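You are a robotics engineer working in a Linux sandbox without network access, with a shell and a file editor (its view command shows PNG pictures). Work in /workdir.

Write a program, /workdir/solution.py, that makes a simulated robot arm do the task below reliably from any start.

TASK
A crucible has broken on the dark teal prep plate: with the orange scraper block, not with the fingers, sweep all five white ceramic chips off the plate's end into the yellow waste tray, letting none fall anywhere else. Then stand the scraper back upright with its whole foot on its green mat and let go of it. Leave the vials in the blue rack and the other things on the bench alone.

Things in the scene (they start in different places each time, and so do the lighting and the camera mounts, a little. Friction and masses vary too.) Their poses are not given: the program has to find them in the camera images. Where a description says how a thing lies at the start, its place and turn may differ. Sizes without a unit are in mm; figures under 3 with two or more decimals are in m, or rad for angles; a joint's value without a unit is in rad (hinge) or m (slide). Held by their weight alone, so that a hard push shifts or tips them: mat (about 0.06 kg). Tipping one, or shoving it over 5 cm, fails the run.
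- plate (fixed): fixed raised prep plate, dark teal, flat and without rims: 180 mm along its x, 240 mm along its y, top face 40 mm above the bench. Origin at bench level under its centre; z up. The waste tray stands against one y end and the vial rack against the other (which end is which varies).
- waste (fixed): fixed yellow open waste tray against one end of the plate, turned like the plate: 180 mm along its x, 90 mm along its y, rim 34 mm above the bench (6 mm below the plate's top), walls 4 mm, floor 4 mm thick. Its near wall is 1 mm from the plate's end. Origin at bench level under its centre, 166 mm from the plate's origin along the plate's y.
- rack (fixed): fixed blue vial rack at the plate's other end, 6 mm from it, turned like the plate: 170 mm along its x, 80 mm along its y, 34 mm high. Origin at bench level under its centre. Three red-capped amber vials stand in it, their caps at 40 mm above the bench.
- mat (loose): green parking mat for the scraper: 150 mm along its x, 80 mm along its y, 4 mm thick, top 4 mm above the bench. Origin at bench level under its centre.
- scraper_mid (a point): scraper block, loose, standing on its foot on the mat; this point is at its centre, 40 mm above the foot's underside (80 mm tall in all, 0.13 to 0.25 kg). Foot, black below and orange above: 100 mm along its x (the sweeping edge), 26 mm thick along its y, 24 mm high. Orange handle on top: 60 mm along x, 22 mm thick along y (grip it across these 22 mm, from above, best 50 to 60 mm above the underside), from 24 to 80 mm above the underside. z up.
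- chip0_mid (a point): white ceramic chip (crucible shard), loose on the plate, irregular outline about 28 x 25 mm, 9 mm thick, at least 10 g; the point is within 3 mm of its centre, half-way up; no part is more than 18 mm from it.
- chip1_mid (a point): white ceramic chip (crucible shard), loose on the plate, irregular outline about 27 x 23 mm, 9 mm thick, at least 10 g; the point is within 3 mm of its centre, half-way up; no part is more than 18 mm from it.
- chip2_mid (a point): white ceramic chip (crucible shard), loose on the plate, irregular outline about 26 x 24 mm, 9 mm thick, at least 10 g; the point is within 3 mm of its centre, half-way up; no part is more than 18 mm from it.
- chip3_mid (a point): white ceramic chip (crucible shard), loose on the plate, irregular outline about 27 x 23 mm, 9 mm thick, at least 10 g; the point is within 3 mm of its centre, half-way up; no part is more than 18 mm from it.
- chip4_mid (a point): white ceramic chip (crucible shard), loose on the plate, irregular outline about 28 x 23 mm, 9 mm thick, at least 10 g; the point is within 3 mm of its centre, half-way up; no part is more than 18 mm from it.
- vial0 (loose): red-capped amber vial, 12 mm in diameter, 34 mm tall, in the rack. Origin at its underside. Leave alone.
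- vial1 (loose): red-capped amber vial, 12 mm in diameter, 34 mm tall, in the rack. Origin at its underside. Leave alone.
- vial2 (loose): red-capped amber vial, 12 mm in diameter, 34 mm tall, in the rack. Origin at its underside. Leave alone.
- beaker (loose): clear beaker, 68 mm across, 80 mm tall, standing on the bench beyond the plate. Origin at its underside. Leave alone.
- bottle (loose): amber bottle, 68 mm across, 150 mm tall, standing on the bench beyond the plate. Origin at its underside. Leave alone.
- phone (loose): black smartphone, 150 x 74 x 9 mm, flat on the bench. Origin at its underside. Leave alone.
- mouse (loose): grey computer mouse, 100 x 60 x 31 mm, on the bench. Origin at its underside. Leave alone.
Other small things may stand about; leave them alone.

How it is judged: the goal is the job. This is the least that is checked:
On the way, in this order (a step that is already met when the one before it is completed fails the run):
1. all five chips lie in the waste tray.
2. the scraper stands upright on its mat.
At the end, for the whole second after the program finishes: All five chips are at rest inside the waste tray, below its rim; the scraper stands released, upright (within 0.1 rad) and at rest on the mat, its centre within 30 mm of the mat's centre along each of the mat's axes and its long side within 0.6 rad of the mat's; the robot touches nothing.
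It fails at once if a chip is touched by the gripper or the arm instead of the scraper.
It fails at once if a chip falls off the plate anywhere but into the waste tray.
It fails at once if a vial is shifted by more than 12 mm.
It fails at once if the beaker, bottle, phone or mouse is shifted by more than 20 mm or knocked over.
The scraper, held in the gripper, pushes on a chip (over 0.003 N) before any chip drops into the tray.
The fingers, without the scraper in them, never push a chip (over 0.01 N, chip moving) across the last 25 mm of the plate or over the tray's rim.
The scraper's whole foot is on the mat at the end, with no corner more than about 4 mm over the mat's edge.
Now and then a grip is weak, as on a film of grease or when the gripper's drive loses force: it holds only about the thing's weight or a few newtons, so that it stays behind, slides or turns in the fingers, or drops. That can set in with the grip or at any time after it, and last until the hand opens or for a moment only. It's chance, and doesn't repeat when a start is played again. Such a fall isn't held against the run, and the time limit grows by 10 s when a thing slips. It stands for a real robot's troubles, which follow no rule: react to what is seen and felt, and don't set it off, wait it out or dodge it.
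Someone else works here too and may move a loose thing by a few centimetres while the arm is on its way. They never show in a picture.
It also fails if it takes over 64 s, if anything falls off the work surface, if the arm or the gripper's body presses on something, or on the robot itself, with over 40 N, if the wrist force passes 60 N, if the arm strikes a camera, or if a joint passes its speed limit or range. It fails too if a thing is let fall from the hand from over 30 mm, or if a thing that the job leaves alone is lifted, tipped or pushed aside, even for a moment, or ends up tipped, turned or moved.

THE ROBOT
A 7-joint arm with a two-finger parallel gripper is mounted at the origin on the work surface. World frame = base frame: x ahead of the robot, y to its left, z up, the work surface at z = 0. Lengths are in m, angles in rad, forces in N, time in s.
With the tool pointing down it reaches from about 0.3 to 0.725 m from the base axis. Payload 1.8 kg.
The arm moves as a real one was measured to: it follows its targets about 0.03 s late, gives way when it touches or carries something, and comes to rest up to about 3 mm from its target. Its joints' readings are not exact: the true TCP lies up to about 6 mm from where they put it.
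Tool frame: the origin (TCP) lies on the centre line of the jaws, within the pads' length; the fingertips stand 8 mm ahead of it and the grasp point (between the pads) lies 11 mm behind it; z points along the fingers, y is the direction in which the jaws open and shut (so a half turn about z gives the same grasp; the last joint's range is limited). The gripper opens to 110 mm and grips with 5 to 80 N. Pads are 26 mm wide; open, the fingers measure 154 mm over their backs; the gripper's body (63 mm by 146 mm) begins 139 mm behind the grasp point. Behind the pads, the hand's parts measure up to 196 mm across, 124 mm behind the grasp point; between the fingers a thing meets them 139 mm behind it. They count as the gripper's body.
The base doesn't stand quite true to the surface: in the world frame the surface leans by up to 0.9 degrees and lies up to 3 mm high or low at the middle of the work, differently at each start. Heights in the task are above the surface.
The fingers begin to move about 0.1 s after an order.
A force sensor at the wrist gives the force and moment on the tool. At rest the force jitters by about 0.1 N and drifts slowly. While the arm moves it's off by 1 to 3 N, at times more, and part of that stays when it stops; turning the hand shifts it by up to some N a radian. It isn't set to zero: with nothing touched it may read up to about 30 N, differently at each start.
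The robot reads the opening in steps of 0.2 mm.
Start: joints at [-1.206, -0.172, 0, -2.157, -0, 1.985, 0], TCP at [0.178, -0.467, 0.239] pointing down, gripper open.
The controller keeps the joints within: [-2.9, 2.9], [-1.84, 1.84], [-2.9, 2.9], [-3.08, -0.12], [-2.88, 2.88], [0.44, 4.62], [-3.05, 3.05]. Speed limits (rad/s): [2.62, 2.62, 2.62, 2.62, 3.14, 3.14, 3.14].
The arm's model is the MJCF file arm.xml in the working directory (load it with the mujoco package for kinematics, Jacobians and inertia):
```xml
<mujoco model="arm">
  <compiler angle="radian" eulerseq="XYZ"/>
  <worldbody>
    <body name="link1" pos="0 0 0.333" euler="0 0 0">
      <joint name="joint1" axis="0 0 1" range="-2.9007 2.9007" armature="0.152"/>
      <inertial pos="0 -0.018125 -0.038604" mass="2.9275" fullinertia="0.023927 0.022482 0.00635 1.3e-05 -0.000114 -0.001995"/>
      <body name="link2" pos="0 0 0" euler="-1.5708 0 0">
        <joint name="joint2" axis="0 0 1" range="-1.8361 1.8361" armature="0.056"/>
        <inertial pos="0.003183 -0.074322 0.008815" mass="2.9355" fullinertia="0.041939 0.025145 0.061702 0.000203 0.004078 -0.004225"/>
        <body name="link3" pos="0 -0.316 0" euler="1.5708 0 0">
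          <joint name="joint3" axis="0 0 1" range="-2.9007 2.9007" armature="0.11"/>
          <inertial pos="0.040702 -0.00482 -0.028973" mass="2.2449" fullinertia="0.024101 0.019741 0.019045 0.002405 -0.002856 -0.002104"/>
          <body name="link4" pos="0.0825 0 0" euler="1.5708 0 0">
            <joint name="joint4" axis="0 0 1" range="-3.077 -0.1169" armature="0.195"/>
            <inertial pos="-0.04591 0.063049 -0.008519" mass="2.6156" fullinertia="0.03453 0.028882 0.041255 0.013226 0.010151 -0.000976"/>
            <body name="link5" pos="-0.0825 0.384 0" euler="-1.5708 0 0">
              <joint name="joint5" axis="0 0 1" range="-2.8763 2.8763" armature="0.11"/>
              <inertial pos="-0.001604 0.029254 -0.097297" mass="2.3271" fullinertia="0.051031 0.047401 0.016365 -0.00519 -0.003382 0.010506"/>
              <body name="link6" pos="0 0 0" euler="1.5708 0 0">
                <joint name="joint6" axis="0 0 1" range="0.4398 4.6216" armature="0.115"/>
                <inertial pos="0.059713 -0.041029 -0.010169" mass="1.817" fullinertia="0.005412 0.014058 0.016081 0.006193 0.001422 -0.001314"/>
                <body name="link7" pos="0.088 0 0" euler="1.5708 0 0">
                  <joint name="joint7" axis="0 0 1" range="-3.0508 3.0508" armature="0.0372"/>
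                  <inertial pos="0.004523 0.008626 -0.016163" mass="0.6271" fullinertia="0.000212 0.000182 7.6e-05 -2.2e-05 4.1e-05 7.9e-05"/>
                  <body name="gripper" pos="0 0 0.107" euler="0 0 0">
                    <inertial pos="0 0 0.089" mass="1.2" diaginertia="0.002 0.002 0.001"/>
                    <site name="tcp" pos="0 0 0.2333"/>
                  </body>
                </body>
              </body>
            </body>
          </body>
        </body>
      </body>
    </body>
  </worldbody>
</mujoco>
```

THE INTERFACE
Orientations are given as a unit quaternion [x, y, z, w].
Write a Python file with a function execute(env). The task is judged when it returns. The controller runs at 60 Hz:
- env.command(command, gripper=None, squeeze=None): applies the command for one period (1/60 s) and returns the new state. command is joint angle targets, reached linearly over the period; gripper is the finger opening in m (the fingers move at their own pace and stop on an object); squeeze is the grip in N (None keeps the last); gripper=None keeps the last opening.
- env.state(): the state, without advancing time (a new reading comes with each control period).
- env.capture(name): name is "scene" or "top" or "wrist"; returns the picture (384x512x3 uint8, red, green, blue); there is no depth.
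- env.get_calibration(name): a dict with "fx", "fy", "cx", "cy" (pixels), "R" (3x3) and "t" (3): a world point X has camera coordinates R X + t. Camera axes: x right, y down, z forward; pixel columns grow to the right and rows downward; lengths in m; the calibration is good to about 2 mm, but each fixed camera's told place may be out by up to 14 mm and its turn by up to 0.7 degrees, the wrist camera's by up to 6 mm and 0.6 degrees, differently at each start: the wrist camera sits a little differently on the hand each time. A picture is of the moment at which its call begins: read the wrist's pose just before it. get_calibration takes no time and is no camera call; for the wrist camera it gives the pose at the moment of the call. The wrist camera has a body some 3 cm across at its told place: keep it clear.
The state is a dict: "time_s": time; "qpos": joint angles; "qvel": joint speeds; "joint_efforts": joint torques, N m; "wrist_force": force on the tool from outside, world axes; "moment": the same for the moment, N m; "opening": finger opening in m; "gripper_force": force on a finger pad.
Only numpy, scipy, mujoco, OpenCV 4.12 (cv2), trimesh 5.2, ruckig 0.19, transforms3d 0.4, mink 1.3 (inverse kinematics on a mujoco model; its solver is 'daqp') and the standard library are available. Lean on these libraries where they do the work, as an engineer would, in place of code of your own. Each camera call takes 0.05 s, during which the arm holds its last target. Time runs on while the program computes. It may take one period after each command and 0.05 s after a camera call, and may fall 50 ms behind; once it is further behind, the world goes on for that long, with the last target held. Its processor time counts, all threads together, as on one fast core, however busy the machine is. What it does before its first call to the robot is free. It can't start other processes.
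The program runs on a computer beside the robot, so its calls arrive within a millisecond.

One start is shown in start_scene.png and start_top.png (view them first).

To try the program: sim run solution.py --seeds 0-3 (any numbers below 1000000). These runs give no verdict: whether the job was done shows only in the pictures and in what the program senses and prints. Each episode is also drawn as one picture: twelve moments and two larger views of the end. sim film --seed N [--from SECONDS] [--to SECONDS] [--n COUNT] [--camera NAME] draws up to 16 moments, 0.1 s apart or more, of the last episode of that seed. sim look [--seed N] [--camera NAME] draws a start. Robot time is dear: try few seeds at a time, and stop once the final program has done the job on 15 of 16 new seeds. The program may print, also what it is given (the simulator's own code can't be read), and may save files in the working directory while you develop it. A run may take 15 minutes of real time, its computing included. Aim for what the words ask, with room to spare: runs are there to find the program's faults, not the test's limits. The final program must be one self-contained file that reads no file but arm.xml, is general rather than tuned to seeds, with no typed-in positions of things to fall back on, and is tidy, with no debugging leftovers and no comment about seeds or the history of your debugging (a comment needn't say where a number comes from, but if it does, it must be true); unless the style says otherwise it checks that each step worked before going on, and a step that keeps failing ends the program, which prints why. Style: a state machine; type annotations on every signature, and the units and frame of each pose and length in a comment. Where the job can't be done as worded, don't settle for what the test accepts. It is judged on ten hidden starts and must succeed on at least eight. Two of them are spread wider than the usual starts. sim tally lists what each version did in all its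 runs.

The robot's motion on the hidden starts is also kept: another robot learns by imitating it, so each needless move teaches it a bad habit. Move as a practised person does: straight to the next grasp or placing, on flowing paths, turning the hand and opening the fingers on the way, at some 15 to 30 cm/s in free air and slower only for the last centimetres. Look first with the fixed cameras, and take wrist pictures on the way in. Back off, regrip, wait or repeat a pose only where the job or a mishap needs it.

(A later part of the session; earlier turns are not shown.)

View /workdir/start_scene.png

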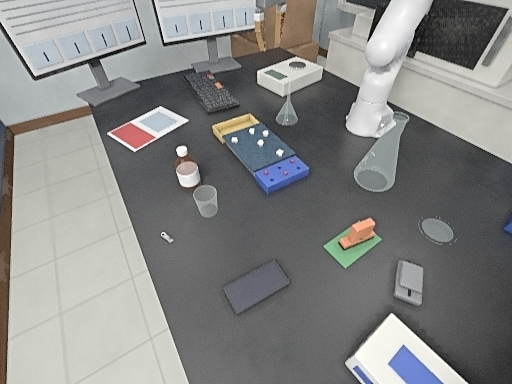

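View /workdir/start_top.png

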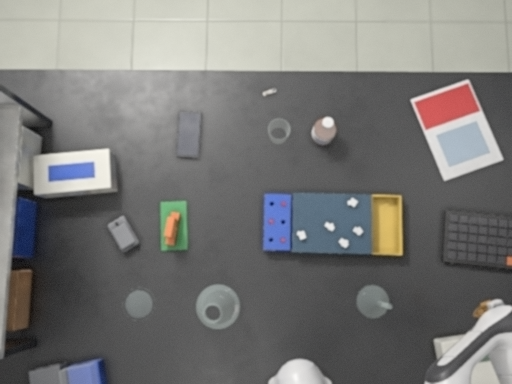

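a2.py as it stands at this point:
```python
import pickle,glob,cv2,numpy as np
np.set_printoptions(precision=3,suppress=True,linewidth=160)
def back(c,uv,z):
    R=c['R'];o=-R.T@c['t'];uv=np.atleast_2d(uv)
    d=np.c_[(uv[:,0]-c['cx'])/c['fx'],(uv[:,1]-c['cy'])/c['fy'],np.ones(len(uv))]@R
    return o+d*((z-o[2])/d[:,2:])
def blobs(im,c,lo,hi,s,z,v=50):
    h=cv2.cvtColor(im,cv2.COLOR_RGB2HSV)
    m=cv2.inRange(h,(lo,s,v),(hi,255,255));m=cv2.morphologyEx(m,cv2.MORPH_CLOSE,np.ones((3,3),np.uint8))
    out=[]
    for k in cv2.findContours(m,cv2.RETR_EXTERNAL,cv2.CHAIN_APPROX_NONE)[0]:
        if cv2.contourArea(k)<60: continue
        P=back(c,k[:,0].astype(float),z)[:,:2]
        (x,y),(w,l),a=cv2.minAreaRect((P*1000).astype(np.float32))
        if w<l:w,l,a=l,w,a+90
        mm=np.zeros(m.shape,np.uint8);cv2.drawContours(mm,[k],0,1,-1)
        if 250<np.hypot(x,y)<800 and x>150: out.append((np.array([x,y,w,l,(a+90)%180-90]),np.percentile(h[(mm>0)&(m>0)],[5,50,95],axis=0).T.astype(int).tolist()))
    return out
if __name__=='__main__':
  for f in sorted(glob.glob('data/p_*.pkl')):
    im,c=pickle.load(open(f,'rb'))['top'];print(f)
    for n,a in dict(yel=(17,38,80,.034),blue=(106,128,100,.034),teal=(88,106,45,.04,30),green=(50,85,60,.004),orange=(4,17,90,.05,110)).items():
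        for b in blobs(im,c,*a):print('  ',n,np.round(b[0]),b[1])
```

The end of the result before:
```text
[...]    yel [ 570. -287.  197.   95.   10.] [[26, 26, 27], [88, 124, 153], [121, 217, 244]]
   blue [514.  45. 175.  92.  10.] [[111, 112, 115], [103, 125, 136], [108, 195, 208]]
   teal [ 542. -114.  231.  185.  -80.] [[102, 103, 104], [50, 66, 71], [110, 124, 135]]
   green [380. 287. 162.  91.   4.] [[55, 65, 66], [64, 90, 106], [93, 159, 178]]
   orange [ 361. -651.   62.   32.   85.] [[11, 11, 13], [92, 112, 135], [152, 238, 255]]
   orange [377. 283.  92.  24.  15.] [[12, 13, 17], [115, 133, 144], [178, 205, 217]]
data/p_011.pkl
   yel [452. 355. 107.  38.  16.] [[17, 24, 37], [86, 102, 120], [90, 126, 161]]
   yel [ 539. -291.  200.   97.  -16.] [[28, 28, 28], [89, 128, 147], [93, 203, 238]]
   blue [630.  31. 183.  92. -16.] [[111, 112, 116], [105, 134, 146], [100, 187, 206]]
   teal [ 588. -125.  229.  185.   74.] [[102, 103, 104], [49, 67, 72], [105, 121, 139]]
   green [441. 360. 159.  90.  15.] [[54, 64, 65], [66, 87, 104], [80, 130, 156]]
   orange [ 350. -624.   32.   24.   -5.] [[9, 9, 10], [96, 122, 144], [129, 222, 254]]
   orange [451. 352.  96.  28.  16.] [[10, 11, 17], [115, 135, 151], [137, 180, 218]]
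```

```bash
cd /workdir; cat > collect.py <<'E'
import pickle,glob,sys,time,cv2,numpy as np,mujoco,mink
from scipy.spatial.transform import Rotation as Rot
sys.path.insert(0,'/workdir')
from a2 import blobs
DT=1/60
def rot(p): return Rot.from_euler('ZYX',[p[3],0,np.pi]).as_matrix()
def execute(env):
    m=mujoco.MjModel.from_xml_path('arm.xml');cf=mink.Configuration(m);d=mujoco.MjData(m)
    task=mink.FrameTask('tcp','site',1.,1.);post=mink.PostureTask(m,[0,0,.03,0,0,0,0]);post.set_target(np.zeros(7))
    def fk(q):
        d.qpos[:]=q;mujoco.mj_kinematics(m,d);R=d.site_xmat[0].reshape(3,3);return np.r_[d.site_xpos[0],np.arctan2(R[1,0],R[0,0])]
    s=env.state();cf.update(s['qpos']);cur=fk(s['qpos']);log=[];pics=[]
    def snap(n):
        s=env.state();c=env.get_calibration(n);im=env.capture(n);pics.append((n,im,c,s));return im,c
    def step(p,g=None,sq=None):
        task.set_target(mink.SE3.from_rotation_and_translation(mink.SO3.from_matrix(rot(p)),p[:3]))
        for _ in range(2): cf.integrate_inplace(mink.solve_ik(cf,[task,post],DT,'daqp',1e-6),DT)
        s=env.command(cf.q,g,sq);log.append((s,p.copy(),fk(s['qpos']),cf.q.copy()));return s
    def go(p,T,g=None,shots=(),stop=None):
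        nonlocal cur
        p=np.array(p,float);a=cur.copy();n=int(T*60)
        for i in range(1,n+1):
            u=i/n;cur=a+(p-a)*(u**3*(10-15*u+6*u*u) if stop is None else u);s=step(cur,g)
            if any(i==int(k*n) for k in shots):snap('wrist')
            if stop and stop(s):return
    im,c=snap('top');snap('scene');snap('wrist')
    Y=max(blobs(im,c,17,38,80,.034),key=lambda b:b[0][2])[0];B=max(blobs(im,c,106,128,100,.034),key=lambda b:b[0][2])[0]
    O=max(blobs(im,c,4,17,90,.05,110),key=lambda b:b[0][2])[0]
    P=(Y[:2]+B[:2])/2000;yaw=np.radians(Y[4]);so=O[:2]/1000;sy=np.radians(O[4])
    go([P[0]-.04,P[1],.24,yaw],2.5,shots=(.6,1))
    go([*so,.2,sy],2.2,g=.08,shots=(.5,.7,1))
    go([*so,.11,sy],.8,shots=(.5,1))
    im,c=snap('wrist')
    O=max(blobs(im,c,4,17,70,.06,170),key=lambda b:b[0][2] if 80<b[0][2]<130 else 0)[0];print(O,so)
    if np.linalg.norm(O[:2]/1000-so)<.04: so=O[:2]/1000
    go([*so,.10,sy],.4)
    go([*so,.048,sy],.8,shots=(1,))
    for i in range(50):step(cur,0.,40)
    snap('wrist')
    go([*so,.16,sy],1,shots=(.4,1))
    u=(Y[:2]-B[:2]);u/=np.linalg.norm(u);st=P-u*.115
    go([*st,.16,yaw],2.2,shots=(.5,.8,1))
    go([*st,.105,yaw],.7,shots=(1,))
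    for i in range(15):s=step(cur)
    f0=s['wrist_force'][2]
    go([*st,.07,yaw],2,stop=lambda s:s['wrist_force'][2]-f0>8)
    for i in range(30):s=step(cur)
    snap('wrist')
    go(cur+[0,0,.004,0],.6)
    for i in range(15):s=step(cur)
    go([*(P+u*.12),cur[2],yaw],2.2,shots=(1,))
    go(cur+[0,0,.06,0],.6,shots=(1,));snap('scene');snap('top')
    go([*so,.16,sy],2.2,shots=(.8,1))
    go([*so,.07,sy],.8,shots=(1,))
    k=len(glob.glob('/workdir/data/c_*.pkl'))
    pickle.dump((pics,log),open(f'/workdir/data/c_{k:03d}.pkl','wb'))
E
sim run collect.py --seeds 4-5; ls pics
```

```text
seed 4: ran (22.82 s)
  peaks (forces smoothed over 0.04 s; joint_speed as a share of its limit): {'wrist_N': 7.75, 'joint_speed': 0.42}
  printed:
    [527.807 347.343  86.699  24.832   1.372] [0.506 0.343]
seed 5: ran (23.07 s)
  peaks (forces smoothed over 0.04 s; joint_speed as a share of its limit): {'wrist_N': 6.45, 'joint_speed': 0.41}
  printed:
    [524.028 329.338  89.066  24.665  21.443] [0.508 0.316]
seed 4 drawn, picture: /workdir/pics/film_14_4.png
seed 5 drawn, picture: /workdir/pics/film_14_5.png
2 run
film_14_4.png
film_14_5.png
look_1.png
look_2.png
look_3.png
look_4.png
m_scene.png
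m_top.png
m_w.png
z.png
```

```bash
cd /workdir; cat > a3.py <<'E'
import pickle,cv2,numpy as np
np.set_printoptions(precision=2,suppress=True,linewidth=180)
for k in (0,1):
    pics,log=pickle.load(open(f'data/c_{k:03d}.pkl','rb'))
    ims=[cv2.putText(p[1][...,::-1].copy(),f"{i} {p[3]['time_s']:.1f}",(5,20),0,.6,(0,0,255),2) for i,p in enumerate(pics)][3:]
    while len(ims)%4: ims.append(ims[0]*0)
    cv2.imwrite(f'pics/c{k}.png',np.vstack([np.hstack(ims[i:i+4]) for i in range(0,len(ims),4)]))
pics,log=pickle.load(open(f'data/c_000.pkl','rb'))
for s,p,f,q in log[::8]:
    print(f"{s['time_s']:.2f}",p[:3]*1000,(f-p)*1000,s['wrist_force'],s['moment'],round(s['opening']*1000,1),round(s['gripper_force'],1))
E
python a3.py; python -c "import matplotlib"
```

View /workdir/pics/c0.png

View /workdir/pics/film_14_5.png

```text
0.17 [ 178.16 -466.54  238.29] [-0.01  0.01 -0.02 -0.01] [-12.61  -1.04  -3.65] [-0.05  0.36  0.12] 110.4 0.0
0.30 [ 178.75 -465.79  238.29] [-0.75 -0.23 -0.63 -1.8 ] [-12.56  -1.37  -3.84] [-0.08  0.35  0.08] 110.4 0.0
0.43 [ 181.77 -461.87  238.31] [-1.7  -2.34 -1.09 -4.64] [-13.29  -1.39  -3.92] [-0.14  0.39  0.12] 110.4 0.0
0.57 [ 188.67 -452.94  238.35] [-2.02 -3.64 -0.97 -5.83] [-13.53  -1.66  -4.39] [-0.16  0.39  0.09] 110.4 0.0
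0.70 [ 200.2  -438.01  238.41] [-2.79 -4.61 -0.57 -7.31] [-13.49  -1.96  -3.89] [-0.14  0.41  0.09] 110.4 0.0
0.83 [ 216.54 -416.85  238.51] [-3.5  -5.77 -0.54 -8.63] [-12.52  -1.98  -3.76] [-0.15  0.38  0.08] 110.4 0.0
0.97 [ 237.4  -389.85  238.63] [-3.87 -6.75 -0.51 -9.04] [-12.55  -2.27  -4.75] [-0.14  0.38  0.07] 110.4 0.0
1.10 [ 262.09 -357.89  238.77] [-4.31 -7.67 -0.47 -7.33] [-11.72  -1.73  -3.19] [-0.11  0.37  0.08] 110.4 0.0
1.23 [ 289.61 -322.25  238.93] [-4.68 -7.94 -0.65 -7.87] [-11.56  -2.94  -3.8 ] [-0.07  0.36  0.08] 110.4 0.0
1.37 [ 318.78 -284.48  239.1 ] [-4.73 -7.62 -0.67 -7.86] [-10.46  -2.15  -4.9 ] [-0.06  0.33  0.03] 110.4 0.0
1.50 [ 348.29 -246.28  239.27] [-4.76 -7.07 -0.79 -7.61] [-9.65 -2.87 -5.48] [-0.11  0.21  0.05] 110.4 0.0
1.63 [ 376.8  -209.37  239.44] [-6.33 -5.12 -0.73 -7.  ] [-11.41  -2.22  -3.58] [0.02 0.33 0.02] 110.4 0.0
1.82 [ 403.04 -175.39  239.59] [ -8.56  -9.07  -0.9  -12.82] [-12.27  -5.41  -4.14] [-0.45  0.6   0.01] 110.4 0.0
1.95 [ 425.92 -145.77  239.72] [-5.23 -4.87 -0.77 -4.32] [-9.72 -1.84 -2.68] [0.08 0.2  0.02] 110.4 0.0
2.08 [ 444.59 -121.61  239.83] [-2.92 -0.02 -1.46 -3.55] [-8.78 -0.81 -3.6 ] [0.18 0.21 0.  ] 110.4 0.0
2.22 [ 458.53 -103.55  239.91] [-3.12 -2.8  -1.15 -6.17] [-9.76 -2.44 -3.5 ] [-0.04  0.29 -0.01] 110.4 0.0
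2.35 [467.69 -91.7  239.96] [-1.58 -0.48 -0.99 -1.13] [-8.49 -1.75 -4.07] [0.11 0.23 0.01] 110.4 0.0
2.48 [472.52 -85.45 239.99] [-0.73  0.05 -1.23 -0.92] [-9.38 -2.37 -4.07] [ 0.04  0.25 -0.01] 110.4 0.0
2.62 [474.1 -83.4 240. ] [-0.31 -0.3  -0.97 -1.83] [-9.26 -2.76 -3.8 ] [ 0.01  0.28 -0.  ] 110.4 0.0
2.80 [474.2  -83.22 240.  ] [-0.29 -0.37 -0.88 -1.93] [-9.64 -2.71 -3.71] [-0.03  0.31 -0.02] 110.4 0.0
2.93 [474.36 -81.1  239.8 ] [-0.33 -1.84 -0.68 -1.99] [-9.89 -2.84 -3.64] [-0.09  0.33 -0.02] 91.4 0.0
3.07 [474.95 -73.15 239.05] [-0.08 -4.   -0.08 -0.49] [-9.49 -3.72 -4.23] [-0.13  0.32 -0.03] 80.7 0.0
3.20 [476.15 -57.08 237.54] [-0.52 -5.48 -0.12 -0.59] [-8.83 -3.68 -3.79] [-0.15  0.3  -0.01] 80.1 0.0
3.33 [478.01 -32.09 235.19] [-0.6  -6.93  0.01 -0.69] [-8.59 -3.9  -3.61] [-0.16  0.27 -0.03] 79.9 0.0
3.47 [480.5    1.41 232.05] [-1.44 -8.14  0.72 -0.69] [-8.97 -3.92 -4.52] [-0.13  0.31 -0.04] 79.9 0.0
3.60 [483.53  42.04 228.23] [-2.48 -8.87  0.7  -0.6 ] [-8.64 -2.25 -3.38] [-0.11  0.32 -0.01] 79.9 0.0
3.73 [486.93  87.68 223.95] [-2.72 -9.29 -0.19 -0.61] [-8.27 -3.13 -3.16] [-0.08  0.31 -0.02] 79.9 0.0
3.92 [490.51 135.77 219.43] [-1.96  4.   -1.65  2.99] [-9.67  1.91 -4.5 ] [ 0.54  0.3  -0.04] 79.9 0.0
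4.05 [494.06 183.51 214.95] [ -2.13 -16.58   0.68  -3.45] [-8.98 -7.4  -4.72] [-0.61  0.27 -0.04] 79.9 0.0
4.18 [497.38 228.12 210.76] [-3.14 -6.99  0.22  0.61] [-8.89 -2.41 -3.54] [ 0.2   0.32 -0.02] 79.9 0.0
4.32 [500.29 267.14 207.1 ] [-2.91 -3.32 -2.35 -0.16] [-8.85 -1.62 -5.88] [ 0.15  0.35 -0.04] 79.9 0.0
4.50 [502.63 298.61 204.14] [-0.56 -9.85 -0.55 -2.71] [-8.28 -5.59 -4.04] [-0.42  0.27 -0.05] 79.9 0.0
4.63 [504.33 321.37 202.  ] [-1.45 -3.29  0.16  0.68] [-7.84 -0.9  -3.11] [ 0.17  0.33 -0.04] 79.9 0.0
4.77 [505.36 335.28 200.7 ] [-1.63  1.57 -3.    0.76] [-8.44 -1.15 -4.29] [ 0.22  0.33 -0.04] 79.9 0.0
4.90 [505.83 341.49 200.11] [ 0.63 -1.33 -1.33 -1.67] [-7.62 -2.76 -4.01] [-0.03  0.22 -0.04] 79.9 0.0
5.03 [505.92 342.71 200.  ] [-0.37 -0.3  -0.19  0.71] [-8.73 -2.   -3.66] [ 0.03  0.32 -0.04] 79.9 0.0
5.22 [505.92 342.71 197.78] [-0.38 -0.76  0.85 -0.87] [-8.05 -2.64 -3.65] [-0.03  0.26 -0.05] 79.9 0.0
5.35 [505.92 342.71 183.8 ] [-0.93 -1.28  7.42 -1.07] [-8.91 -2.7  -1.69] [-0.01  0.29 -0.05] 79.9 0.0
5.48 [505.92 342.71 158.51] [-1.29 -1.48  7.03 -1.05] [-8.19 -3.   -3.48] [-0.01  0.31 -0.04] 79.9 0.0
5.67 [505.92 342.71 131.75] [-0.22 -0.73  4.44 -1.07] [-7.96 -2.59 -2.32] [ 0.03  0.24 -0.06] 79.9 0.0
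5.80 [505.92 342.71 114.39] [-1.38 -1.5   2.08 -1.08] [-8.39 -2.82 -3.93] [-0.04  0.35 -0.05] 79.9 0.0
5.93 [505.92 342.71 110.01] [-0.26 -0.72 -5.66 -1.09] [-8.11 -2.12 -6.1 ] [ 0.07  0.22 -0.03] 79.9 0.0
6.17 [509.25 343.41 108.48] [-2.59 -0.88  1.63 -1.23] [-9.37 -2.49 -3.48] [-0.06  0.45 -0.04] 79.9 0.0
6.30 [521.78 346.07 102.75] [-6.77 -1.77  2.19 -2.58] [-9.92 -2.67 -3.17] [-0.04  0.45 -0.03] 79.9 0.0
6.43 [527.79 347.34 100.01] [ 1.89 -0.53 -3.27 -3.17] [-6.66 -2.4  -5.52] [ 0.03  0.03 -0.04] 79.9 0.0
6.57 [527.81 347.34  98.72] [ 1.9  -0.29 -1.86 -1.75] [-8.39 -2.19 -3.73] [-0.01  0.29 -0.04] 79.9 0.0
6.70 [527.81 347.34  90.64] [-0.68 -0.76  5.04 -0.13] [-8.34 -2.86 -2.3 ] [-0.05  0.31 -0.05] 79.9 0.0
6.83 [527.81 347.34  76.03] [-1.43 -1.3   4.52 -0.21] [-8.26 -2.38 -3.52] [-0.02  0.32 -0.03] 79.9 0.0
6.97 [527.81 347.34  60.57] [-0.95 -0.99  0.5  -0.21] [-7.75 -2.5  -4.66] [ 0.01  0.3  -0.04] 79.9 0.0
7.10 [527.81 347.34  50.54] [-0.6  -0.77 -1.   -0.22] [-8.61 -2.67 -4.65] [ 0.02  0.29 -0.04] 79.9 0.0
7.23 [527.81 347.34  48.  ] [-0.47 -0.67 -1.31 -0.21] [-8.34 -2.5  -4.18] [-0.02  0.33 -0.03] 79.9 0.0
7.42 [527.81 347.34  48.  ] [-0.32 -0.57 -1.15 -0.2 ] [-8.19 -2.42 -3.82] [-0.    0.31 -0.05] 78.4 0.0
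7.55 [527.81 347.34  48.  ] [-0.32 -0.57 -1.15 -0.21] [-8.3  -2.44 -3.79] [ 0.    0.32 -0.04] 34.4 0.0
7.68 [527.81 347.34  48.  ] [-0.27 -0.56 -1.08 -0.23] [-8.33 -2.77 -3.91] [-0.06  0.36 -0.05] 20.2 40.0
7.82 [527.81 347.34  48.  ] [-0.27 -0.56 -1.08 -0.24] [-8.16 -2.64 -3.55] [-0.08  0.34 -0.04] 20.2 40.0
7.95 [527.81 347.34  48.  ] [-0.27 -0.56 -1.08 -0.24] [-8.39 -2.43 -4.02] [-0.08  0.36 -0.04] 20.2 40.0
8.08 [527.81 347.34  48.  ] [-0.27 -0.56 -1.08 -0.24] [-8.42 -2.63 -3.81] [-0.09  0.37 -0.04] 20.2 40.0
8.27 [527.81 347.34  48.57] [-0.27 -0.56 -1.64 -0.24] [-8.59 -2.33 -4.12] [-0.07  0.34 -0.05] 20.2 40.0
8.40 [527.81 347.34  56.01] [ 0.36 -0.14 -6.95 -0.23] [-8.8  -2.18 -7.11] [ 0.01  0.31 -0.03] 20.2 40.0
8.53 [527.81 347.34  74.34] [ 1.05  0.3  -9.94 -0.24] [-9.36 -2.75 -7.3 ] [ 0.01  0.28 -0.05] 20.2 40.0
8.72 [527.81 347.34 100.5 ] [ 0.37 -0.14 -5.14 -0.23] [-8.85 -2.04 -5.8 ] [-0.02  0.35 -0.04] 20.2 40.0
8.85 [527.81 347.34 127.63] [  1.05   0.3  -10.47  -0.23] [-8.47 -1.58 -6.91] [ 0.02  0.27 -0.02] 20.2 40.0
8.98 [527.81 347.34 148.41] [ 0.86  0.18 -1.51 -0.23] [-7.82 -2.06 -3.38] [ 0.01  0.28 -0.04] 20.2 40.0
9.12 [527.81 347.34 158.52] [-0.37 -0.63  0.87 -0.22] [-8.47 -2.98 -3.11] [-0.03  0.34 -0.05] 20.2 40.0
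9.30 [527.81 347.34 160.  ] [-0.7  -0.84 -1.81 -0.22] [-8.42 -2.49 -5.5 ] [ 0.01  0.3  -0.06] 20.2 40.0
9.43 [527.69 345.8  160.  ] [-0.46  0.56 -1.83  0.31] [-8.75 -1.79 -5.46] [ 0.06  0.31 -0.03] 20.2 40.0
9.57 [527.07 337.89 160.  ] [ 0.51  4.01 -2.13 -1.51] [-8.45 -1.38 -4.94] [ 0.19  0.25 -0.04] 20.2 40.0
9.70 [525.7  320.19 160.  ] [ 1.04  6.02 -1.97 -1.55] [-8.59 -1.16 -4.71] [ 0.2   0.25 -0.03] 20.2 40.0
9.83 [523.46 291.23 160.  ] [ 1.61  7.52 -1.29 -1.56] [-8.08 -1.32 -5.28] [ 0.18  0.26 -0.03] 20.2 40.0
9.97 [520.36 251.19 160.  ] [ 2.01  9.06 -1.25 -1.64] [-8.99 -2.4  -4.85] [ 0.2   0.27 -0.04] 20.2 40.0
10.10 [516.51 201.54 160.  ] [ 2.21  9.83 -1.2  -2.03] [-9.37 -1.05 -5.69] [ 0.13  0.26 -0.03] 20.2 40.0
10.23 [512.11 144.76 160.  ] [ 1.94  9.94 -0.97 -2.54] [-8.48 -0.08 -5.14] [ 0.07  0.28 -0.04] 20.2 40.0
10.37 [507.41  84.02 160.  ] [ 1.35  9.73 -1.   -3.01] [-9.05 -1.95 -6.25] [ 0.03  0.28 -0.01] 20.2 40.0
10.55 [502.67  22.82 160.  ] [ 1.22 16.09 -1.23  1.28] [-9.25  3.56 -4.87] [ 0.87  0.23 -0.03] 20.2 40.0
10.68 [498.17 -35.26 160.  ] [ 0.79 11.58 -1.85 -3.86] [-9.66 -3.23 -4.79] [-0.05  0.23 -0.02] 20.2 40.0
10.82 [494.17 -86.96 160.  ] [-1.56  0.44 -1.08 -5.07] [-9.87 -6.24 -6.  ] [-0.55  0.36 -0.02] 20.2 40.0
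10.95 [ 490.86 -129.59  160.  ] [-1.82  6.41 -0.94 -2.3 ] [-8.88 -1.8  -4.7 ] [ 0.08  0.31 -0.02] 20.2 40.0
11.08 [ 488.4  -161.39  160.  ] [-0.77  2.95 -1.62 -3.55] [-9.49 -3.27 -4.38] [-0.21  0.28 -0.02] 20.2 40.0
11.27 [ 486.82 -181.83  160.  ] [-0.28  4.51 -1.9  -1.2 ] [-9.01 -0.74 -5.08] [ 0.23  0.27 -0.02] 20.2 40.0
11.40 [ 486.03 -191.95  160.  ] [-0.66  0.3  -1.11 -3.37] [-9.72 -3.34 -5.15] [-0.21  0.32 -0.02] 20.2 40.0
11.53 [ 485.82 -194.65  160.  ] [-1.18 -2.98 -1.84 -2.94] [-9.73 -3.29 -5.66] [-0.17  0.3   0.  ] 20.2 40.0
11.72 [ 485.82 -194.71  159.23] [ 0.    0.17 -1.11  0.67] [-9.33 -2.43 -5.38] [-0.01  0.29 -0.01] 20.2 40.0
11.85 [ 485.82 -194.71  150.33] [-1.25  0.37  4.57  0.13] [-9.81 -2.91 -2.92] [-0.03  0.33 -0.03] 20.2 40.0
11.98 [ 485.82 -194.71  132.5 ] [-1.7   0.57  5.27  0.18] [-9.17 -2.81 -3.73] [-0.02  0.3  -0.  ] 20.2 40.0
12.12 [ 485.82 -194.71  114.67] [-1.61  0.56 -0.2   0.24] [-9.52 -2.67 -6.64] [-0.03  0.28 -0.01] 20.2 40.0
12.25 [ 485.82 -194.71  105.77] [-0.82  0.26 -3.23  0.27] [-9.17 -2.08 -7.04] [-0.04  0.27 -0.02] 20.2 40.0
12.43 [ 485.82 -194.71  105.  ] [ 0.12 -0.11 -1.87  0.27] [-9.59 -2.75 -4.81] [-0.05  0.27 -0.01] 20.2 40.0
12.57 [ 485.82 -194.71  105.  ] [ 0.17 -0.13 -1.71  0.27] [-9.54 -2.66 -4.94] [-0.03  0.26  0.  ] 20.2 40.0
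12.70 [ 485.82 -194.71  103.83] [ 0.09 -0.09 -0.62  0.28] [-9.55 -2.6  -4.74] [-0.04  0.26 -0.02] 20.2 40.0
12.83 [ 485.82 -194.71  101.5 ] [-1.1   0.38  0.24  0.26] [-9.37 -2.6  -5.27] [-0.02  0.31 -0.  ] 20.2 40.0
12.97 [ 485.82 -194.71   99.17] [-0.92  0.31 -0.25  0.27] [-9.5  -2.51 -4.85] [-0.03  0.3   0.01] 20.2 40.0
13.10 [ 485.82 -194.71   96.83] [-0.84  0.28 -0.4   0.28] [-9.52 -2.42 -5.32] [-0.01  0.28 -0.03] 20.2 40.0
13.23 [ 485.82 -194.71   94.5 ] [-0.89  0.31 -0.1   0.29] [-9.48 -2.35 -5.03] [-0.03  0.3  -0.03] 20.2 40.0
13.37 [ 485.82 -194.71   92.17] [-0.91  0.32 -0.17  0.29] [-9.74 -2.16 -5.09] [-0.03  0.29 -0.02] 20.2 40.0
13.50 [ 485.82 -194.71   89.83] [-0.88  0.3  -0.26  0.29] [-9.74 -2.61 -5.4 ] [-0.04  0.29 -0.03] 20.2 40.0
13.63 [ 485.82 -194.71   87.5 ] [-0.88  0.31 -0.18  0.3 ] [-9.53 -2.43 -5.07] [-0.02  0.29 -0.02] 20.2 40.0
13.77 [ 485.82 -194.71   85.17] [-0.89  0.32 -0.17  0.32] [-10.71  -2.47  -2.72] [ 0.04  0.6  -0.01] 20.2 40.0
13.90 [ 485.82 -194.71   82.83] [-1.14  0.38  1.87  0.23] [-11.51  -1.77   0.59] [ 0.18  0.93 -0.02] 20.2 40.0
14.03 [ 485.82 -194.71   81.67] [-1.19  0.39  2.93  0.24] [-12.31  -1.67   3.52] [ 0.29  1.15 -0.05] 20.2 40.0
14.17 [ 485.82 -194.71   81.67] [-1.19  0.39  2.93  0.23] [-12.08  -1.52   3.44] [ 0.28  1.14 -0.05] 20.2 40.0
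14.30 [ 485.82 -194.71   81.67] [-1.19  0.39  2.93  0.23] [-12.17  -1.61   3.26] [ 0.3   1.16 -0.04] 20.2 40.0
14.43 [ 485.82 -194.71   81.67] [-1.19  0.4   2.93  0.24] [-12.27  -1.52   3.44] [ 0.28  1.15 -0.03] 20.2 40.0
14.62 [ 485.82 -194.71   81.81] [-1.19  0.39  2.79  0.23] [-12.24  -1.65   3.49] [ 0.26  1.14 -0.02] 20.2 40.0
14.75 [ 485.82 -194.71   82.86] [-1.18  0.39  1.74  0.23] [-12.16  -1.6    3.31] [ 0.26  1.15 -0.04] 20.2 40.0
14.88 [ 485.82 -194.71   84.47] [-1.12  0.37  0.23  0.23] [-11.54  -1.71   0.26] [ 0.24  0.95 -0.01] 20.2 40.0
15.02 [ 485.82 -194.71   85.52] [-1.04  0.33 -0.71  0.23] [-11.28  -2.08  -1.68] [ 0.21  0.82 -0.  ] 20.2 40.0
15.15 [ 485.82 -194.71   85.67] [-1.02  0.33 -0.83  0.24] [-11.26  -1.98  -1.75] [0.21 0.8  0.  ] 20.2 40.0
15.28 [ 485.82 -194.71   85.67] [-1.02  0.33 -0.83  0.23] [-10.95  -1.97  -1.64] [0.2 0.8 0. ] 20.2 40.0
15.42 [ 485.83 -194.68   85.67] [-1.03  0.3  -0.83  0.23] [-11.11  -2.    -1.69] [0.21 0.8  0.  ] 20.2 40.0
15.55 [ 486.11 -193.55   85.67] [-1.31 -0.81 -0.83  0.27] [-11.26  -2.25  -1.89] [ 0.11  0.8  -0.01] 20.2 40.0
15.68 [ 487.2  -189.3    85.67] [-1.58 -3.56 -0.77 -0.24] [-10.    -4.24  -4.24] [-0.36  0.36 -0.02] 20.2 40.0
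15.82 [ 489.38 -180.71   85.67] [-0.74 -4.08 -0.89  0.3 ] [-10.31  -3.8   -4.02] [-0.49  0.37 -0.05] 20.2 40.0
15.95 [ 492.79 -167.35   85.67] [-0.56 -4.98 -0.97  0.63] [-9.7  -4.44 -4.58] [-0.44  0.32 -0.04] 20.2 40.0
16.08 [ 497.35 -149.44   85.67] [-1.07 -5.59 -1.02  1.1 ] [-10.42  -4.2   -4.18] [-0.39  0.34 -0.02] 20.2 40.0
16.22 [ 502.88 -127.72   85.67] [-1.14 -5.56 -1.12  1.6 ] [-9.84 -3.61 -4.54] [-0.32  0.33 -0.02] 20.2 40.0
16.35 [ 509.09 -103.32   85.67] [-1.51 -5.45 -1.15  2.02] [-9.89 -3.25 -5.39] [-0.16  0.28  0.  ] 20.2 40.0
16.48 [515.64 -77.61  85.67] [-2.88 -4.71 -1.07  2.46] [-10.44  -2.59  -4.65] [-0.07  0.33 -0.02] 20.2 40.0
16.62 [522.14 -52.09  85.67] [-2.76 -4.29 -0.79  2.45] [-8.73 -3.53 -5.75] [-0.    0.29 -0.02] 20.2 40.0
16.75 [528.22 -28.24  85.67] [-1.81 -4.02 -1.27  2.28] [-9.27 -2.81 -5.21] [-0.05  0.3  -0.01] 20.2 40.0
16.88 [533.53  -7.38  85.67] [-1.79 -3.1  -1.45  2.14] [-9.76 -1.61 -5.1 ] [-0.02  0.3  -0.02] 20.2 40.0
17.02 [537.81   9.45  85.67] [-1.53 -2.17 -1.25  1.85] [-8.59 -2.26 -5.16] [ 0.01  0.29 -0.01] 20.2 40.0
17.15 [540.91  21.61  85.67] [-1.21 -1.42 -1.3   1.49] [-9.39 -2.09 -5.16] [0.03 0.28 0.  ] 20.2 40.0
17.28 [542.8   29.05  85.67] [-0.93 -0.65 -1.37  1.2 ] [-9.47 -1.99 -4.62] [ 0.02  0.3  -0.  ] 20.2 40.0
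17.42 [543.65  32.37  85.67] [-0.74 -0.27 -1.28  0.81] [-9.22 -2.5  -5.11] [ 0.01  0.28 -0.01] 20.2 40.0
17.55 [543.82  33.02  85.67] [-0.7  -0.36 -1.29  0.51] [-9.21 -2.48 -5.41] [-0.02  0.29 -0.01] 20.2 40.0
17.73 [543.82  33.02  88.89] [-0.48 -0.68 -4.16 -0.07] [-9.39 -2.66 -5.72] [-0.02  0.32 -0.01] 20.2 40.0
17.87 [543.82  33.02 106.46] [  1.22  -0.58 -11.81  -0.05] [-9.18 -2.59 -8.14] [-0.02  0.28 -0.03] 20.2 40.0
18.00 [543.82  33.02 130.51] [ 1.77 -0.61 -6.46 -0.11] [-8.79 -2.17 -4.98] [-0.01  0.25 -0.  ] 20.2 40.0
18.13 [543.82  33.02 144.38] [-0.11 -0.74  2.67 -0.08] [-9.71 -2.57 -1.83] [-0.03  0.33 -0.02] 20.2 40.0
18.42 [543.81  33.06 145.67] [-0.61 -0.78 -2.77 -0.07] [-9.5  -2.81 -5.15] [-0.02  0.24 -0.02] 20.2 40.0
18.55 [543.73  34.62 145.74] [-0.01 -1.76 -1.99 -0.52] [-9.61 -3.2  -4.97] [-0.08  0.29 -0.01] 20.2 40.0
18.68 [543.44  40.49 146.01] [ 0.02 -3.33 -2.24 -0.45] [-9.92 -3.16 -5.33] [-0.12  0.31 -0.01] 20.2 40.0
18.82 [542.83  52.34 146.55] [ 0.09 -4.36 -2.5  -0.75] [-9.66 -3.24 -5.71] [-0.13  0.32 -0.02] 20.2 40.0
18.95 [541.89  70.78 147.39] [ 0.2  -5.36 -2.25 -1.07] [-9.09 -3.78 -5.24] [-0.13  0.28 -0.01] 20.2 40.0
19.08 [540.63  95.5  148.52] [-0.57 -6.34 -1.55 -1.32] [-9.   -3.65 -5.12] [-0.13  0.31 -0.02] 20.2 40.0
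19.22 [539.11 125.48 149.88] [-0.67 -6.79 -1.59 -1.46] [-9.64 -3.5  -4.86] [-0.09  0.3  -0.01] 20.2 40.0
19.35 [537.39 159.16 151.42] [-0.65 -6.91 -2.06 -1.53] [-9.03 -2.41 -4.52] [-0.07  0.27 -0.01] 20.2 40.0
19.48 [535.58 194.65 153.04] [-0.87 -6.72 -1.94 -1.48] [-9.22 -3.   -5.51] [-0.02  0.31 -0.02] 20.2 40.0
19.62 [533.79 229.87 154.64] [-1.08 -6.2  -1.93 -1.37] [-8.53 -2.42 -4.88] [ 0.    0.32 -0.03] 20.2 40.0
19.75 [532.11 262.79 156.14] [-1.12 -5.4  -2.14 -1.15] [-9.25 -2.39 -5.72] [ 0.03  0.32 -0.02] 20.2 40.0
19.88 [530.65 291.59 157.46] [-1.12 -4.36 -2.15 -0.83] [-8.07 -2.76 -5.  ] [ 0.09  0.31 -0.03] 20.2 40.0
20.02 [529.46 314.81 158.52] [-1.08 -3.19 -2.07 -0.45] [-8.25 -2.07 -5.32] [ 0.09  0.31 -0.05] 20.2 40.0
20.20 [528.61 331.6  159.28] [-1.05  0.76 -2.02 -0.13] [-8.44 -1.39 -4.84] [ 0.18  0.31 -0.05] 20.2 40.0
20.33 [528.09 341.86 159.75] [-0.08 -3.8  -1.74 -2.26] [-8.4  -3.19 -4.76] [-0.12  0.26 -0.04] 20.2 40.0
20.47 [527.85 346.45 159.96] [-0.76  0.23 -1.56  0.96] [-9.01 -1.15 -4.56] [ 0.15  0.33 -0.04] 20.2 40.0
20.60 [527.81 347.34 160.  ] [-0.61  0.12 -1.96 -0.31] [-8.54 -2.42 -5.07] [ 0.03  0.32 -0.05] 20.2 40.0
20.78 [527.81 347.34 157.78] [ 0.15 -1.04  0.16 -2.33] [-8.49 -2.42 -4.61] [ 0.02  0.28 -0.03] 20.2 40.0
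20.92 [527.81 347.34 143.8 ] [-1.17 -1.72  6.78 -2.09] [-9.04 -3.11 -2.99] [-0.03  0.32 -0.03] 20.2 40.0
21.05 [527.81 347.34 118.51] [-1.37 -1.82  6.35 -2.05] [-8.6  -2.7  -4.69] [ 0.01  0.3  -0.04] 20.2 40.0
21.18 [527.81 347.34  91.75] [-1.3  -1.73  0.87 -1.99] [-8.74 -2.05 -6.66] [ 0.    0.31 -0.05] 20.2 40.0
21.32 [527.81 347.34  74.39] [-0.77 -1.34 -2.58 -1.96] [-8.25 -2.29 -6.37] [-0.01  0.29 -0.05] 20.2 40.0
21.45 [527.81 347.34  70.01] [-0.39 -1.09 -3.53 -1.95] [-8.64 -2.76 -5.63] [-0.03  0.36 -0.04] 20.2 40.0
Traceback (most recent call last):
  File "<string>", line 1, in <module>
    import matplotlib
ModuleNotFoundError: No module named 'matplotlib'
```

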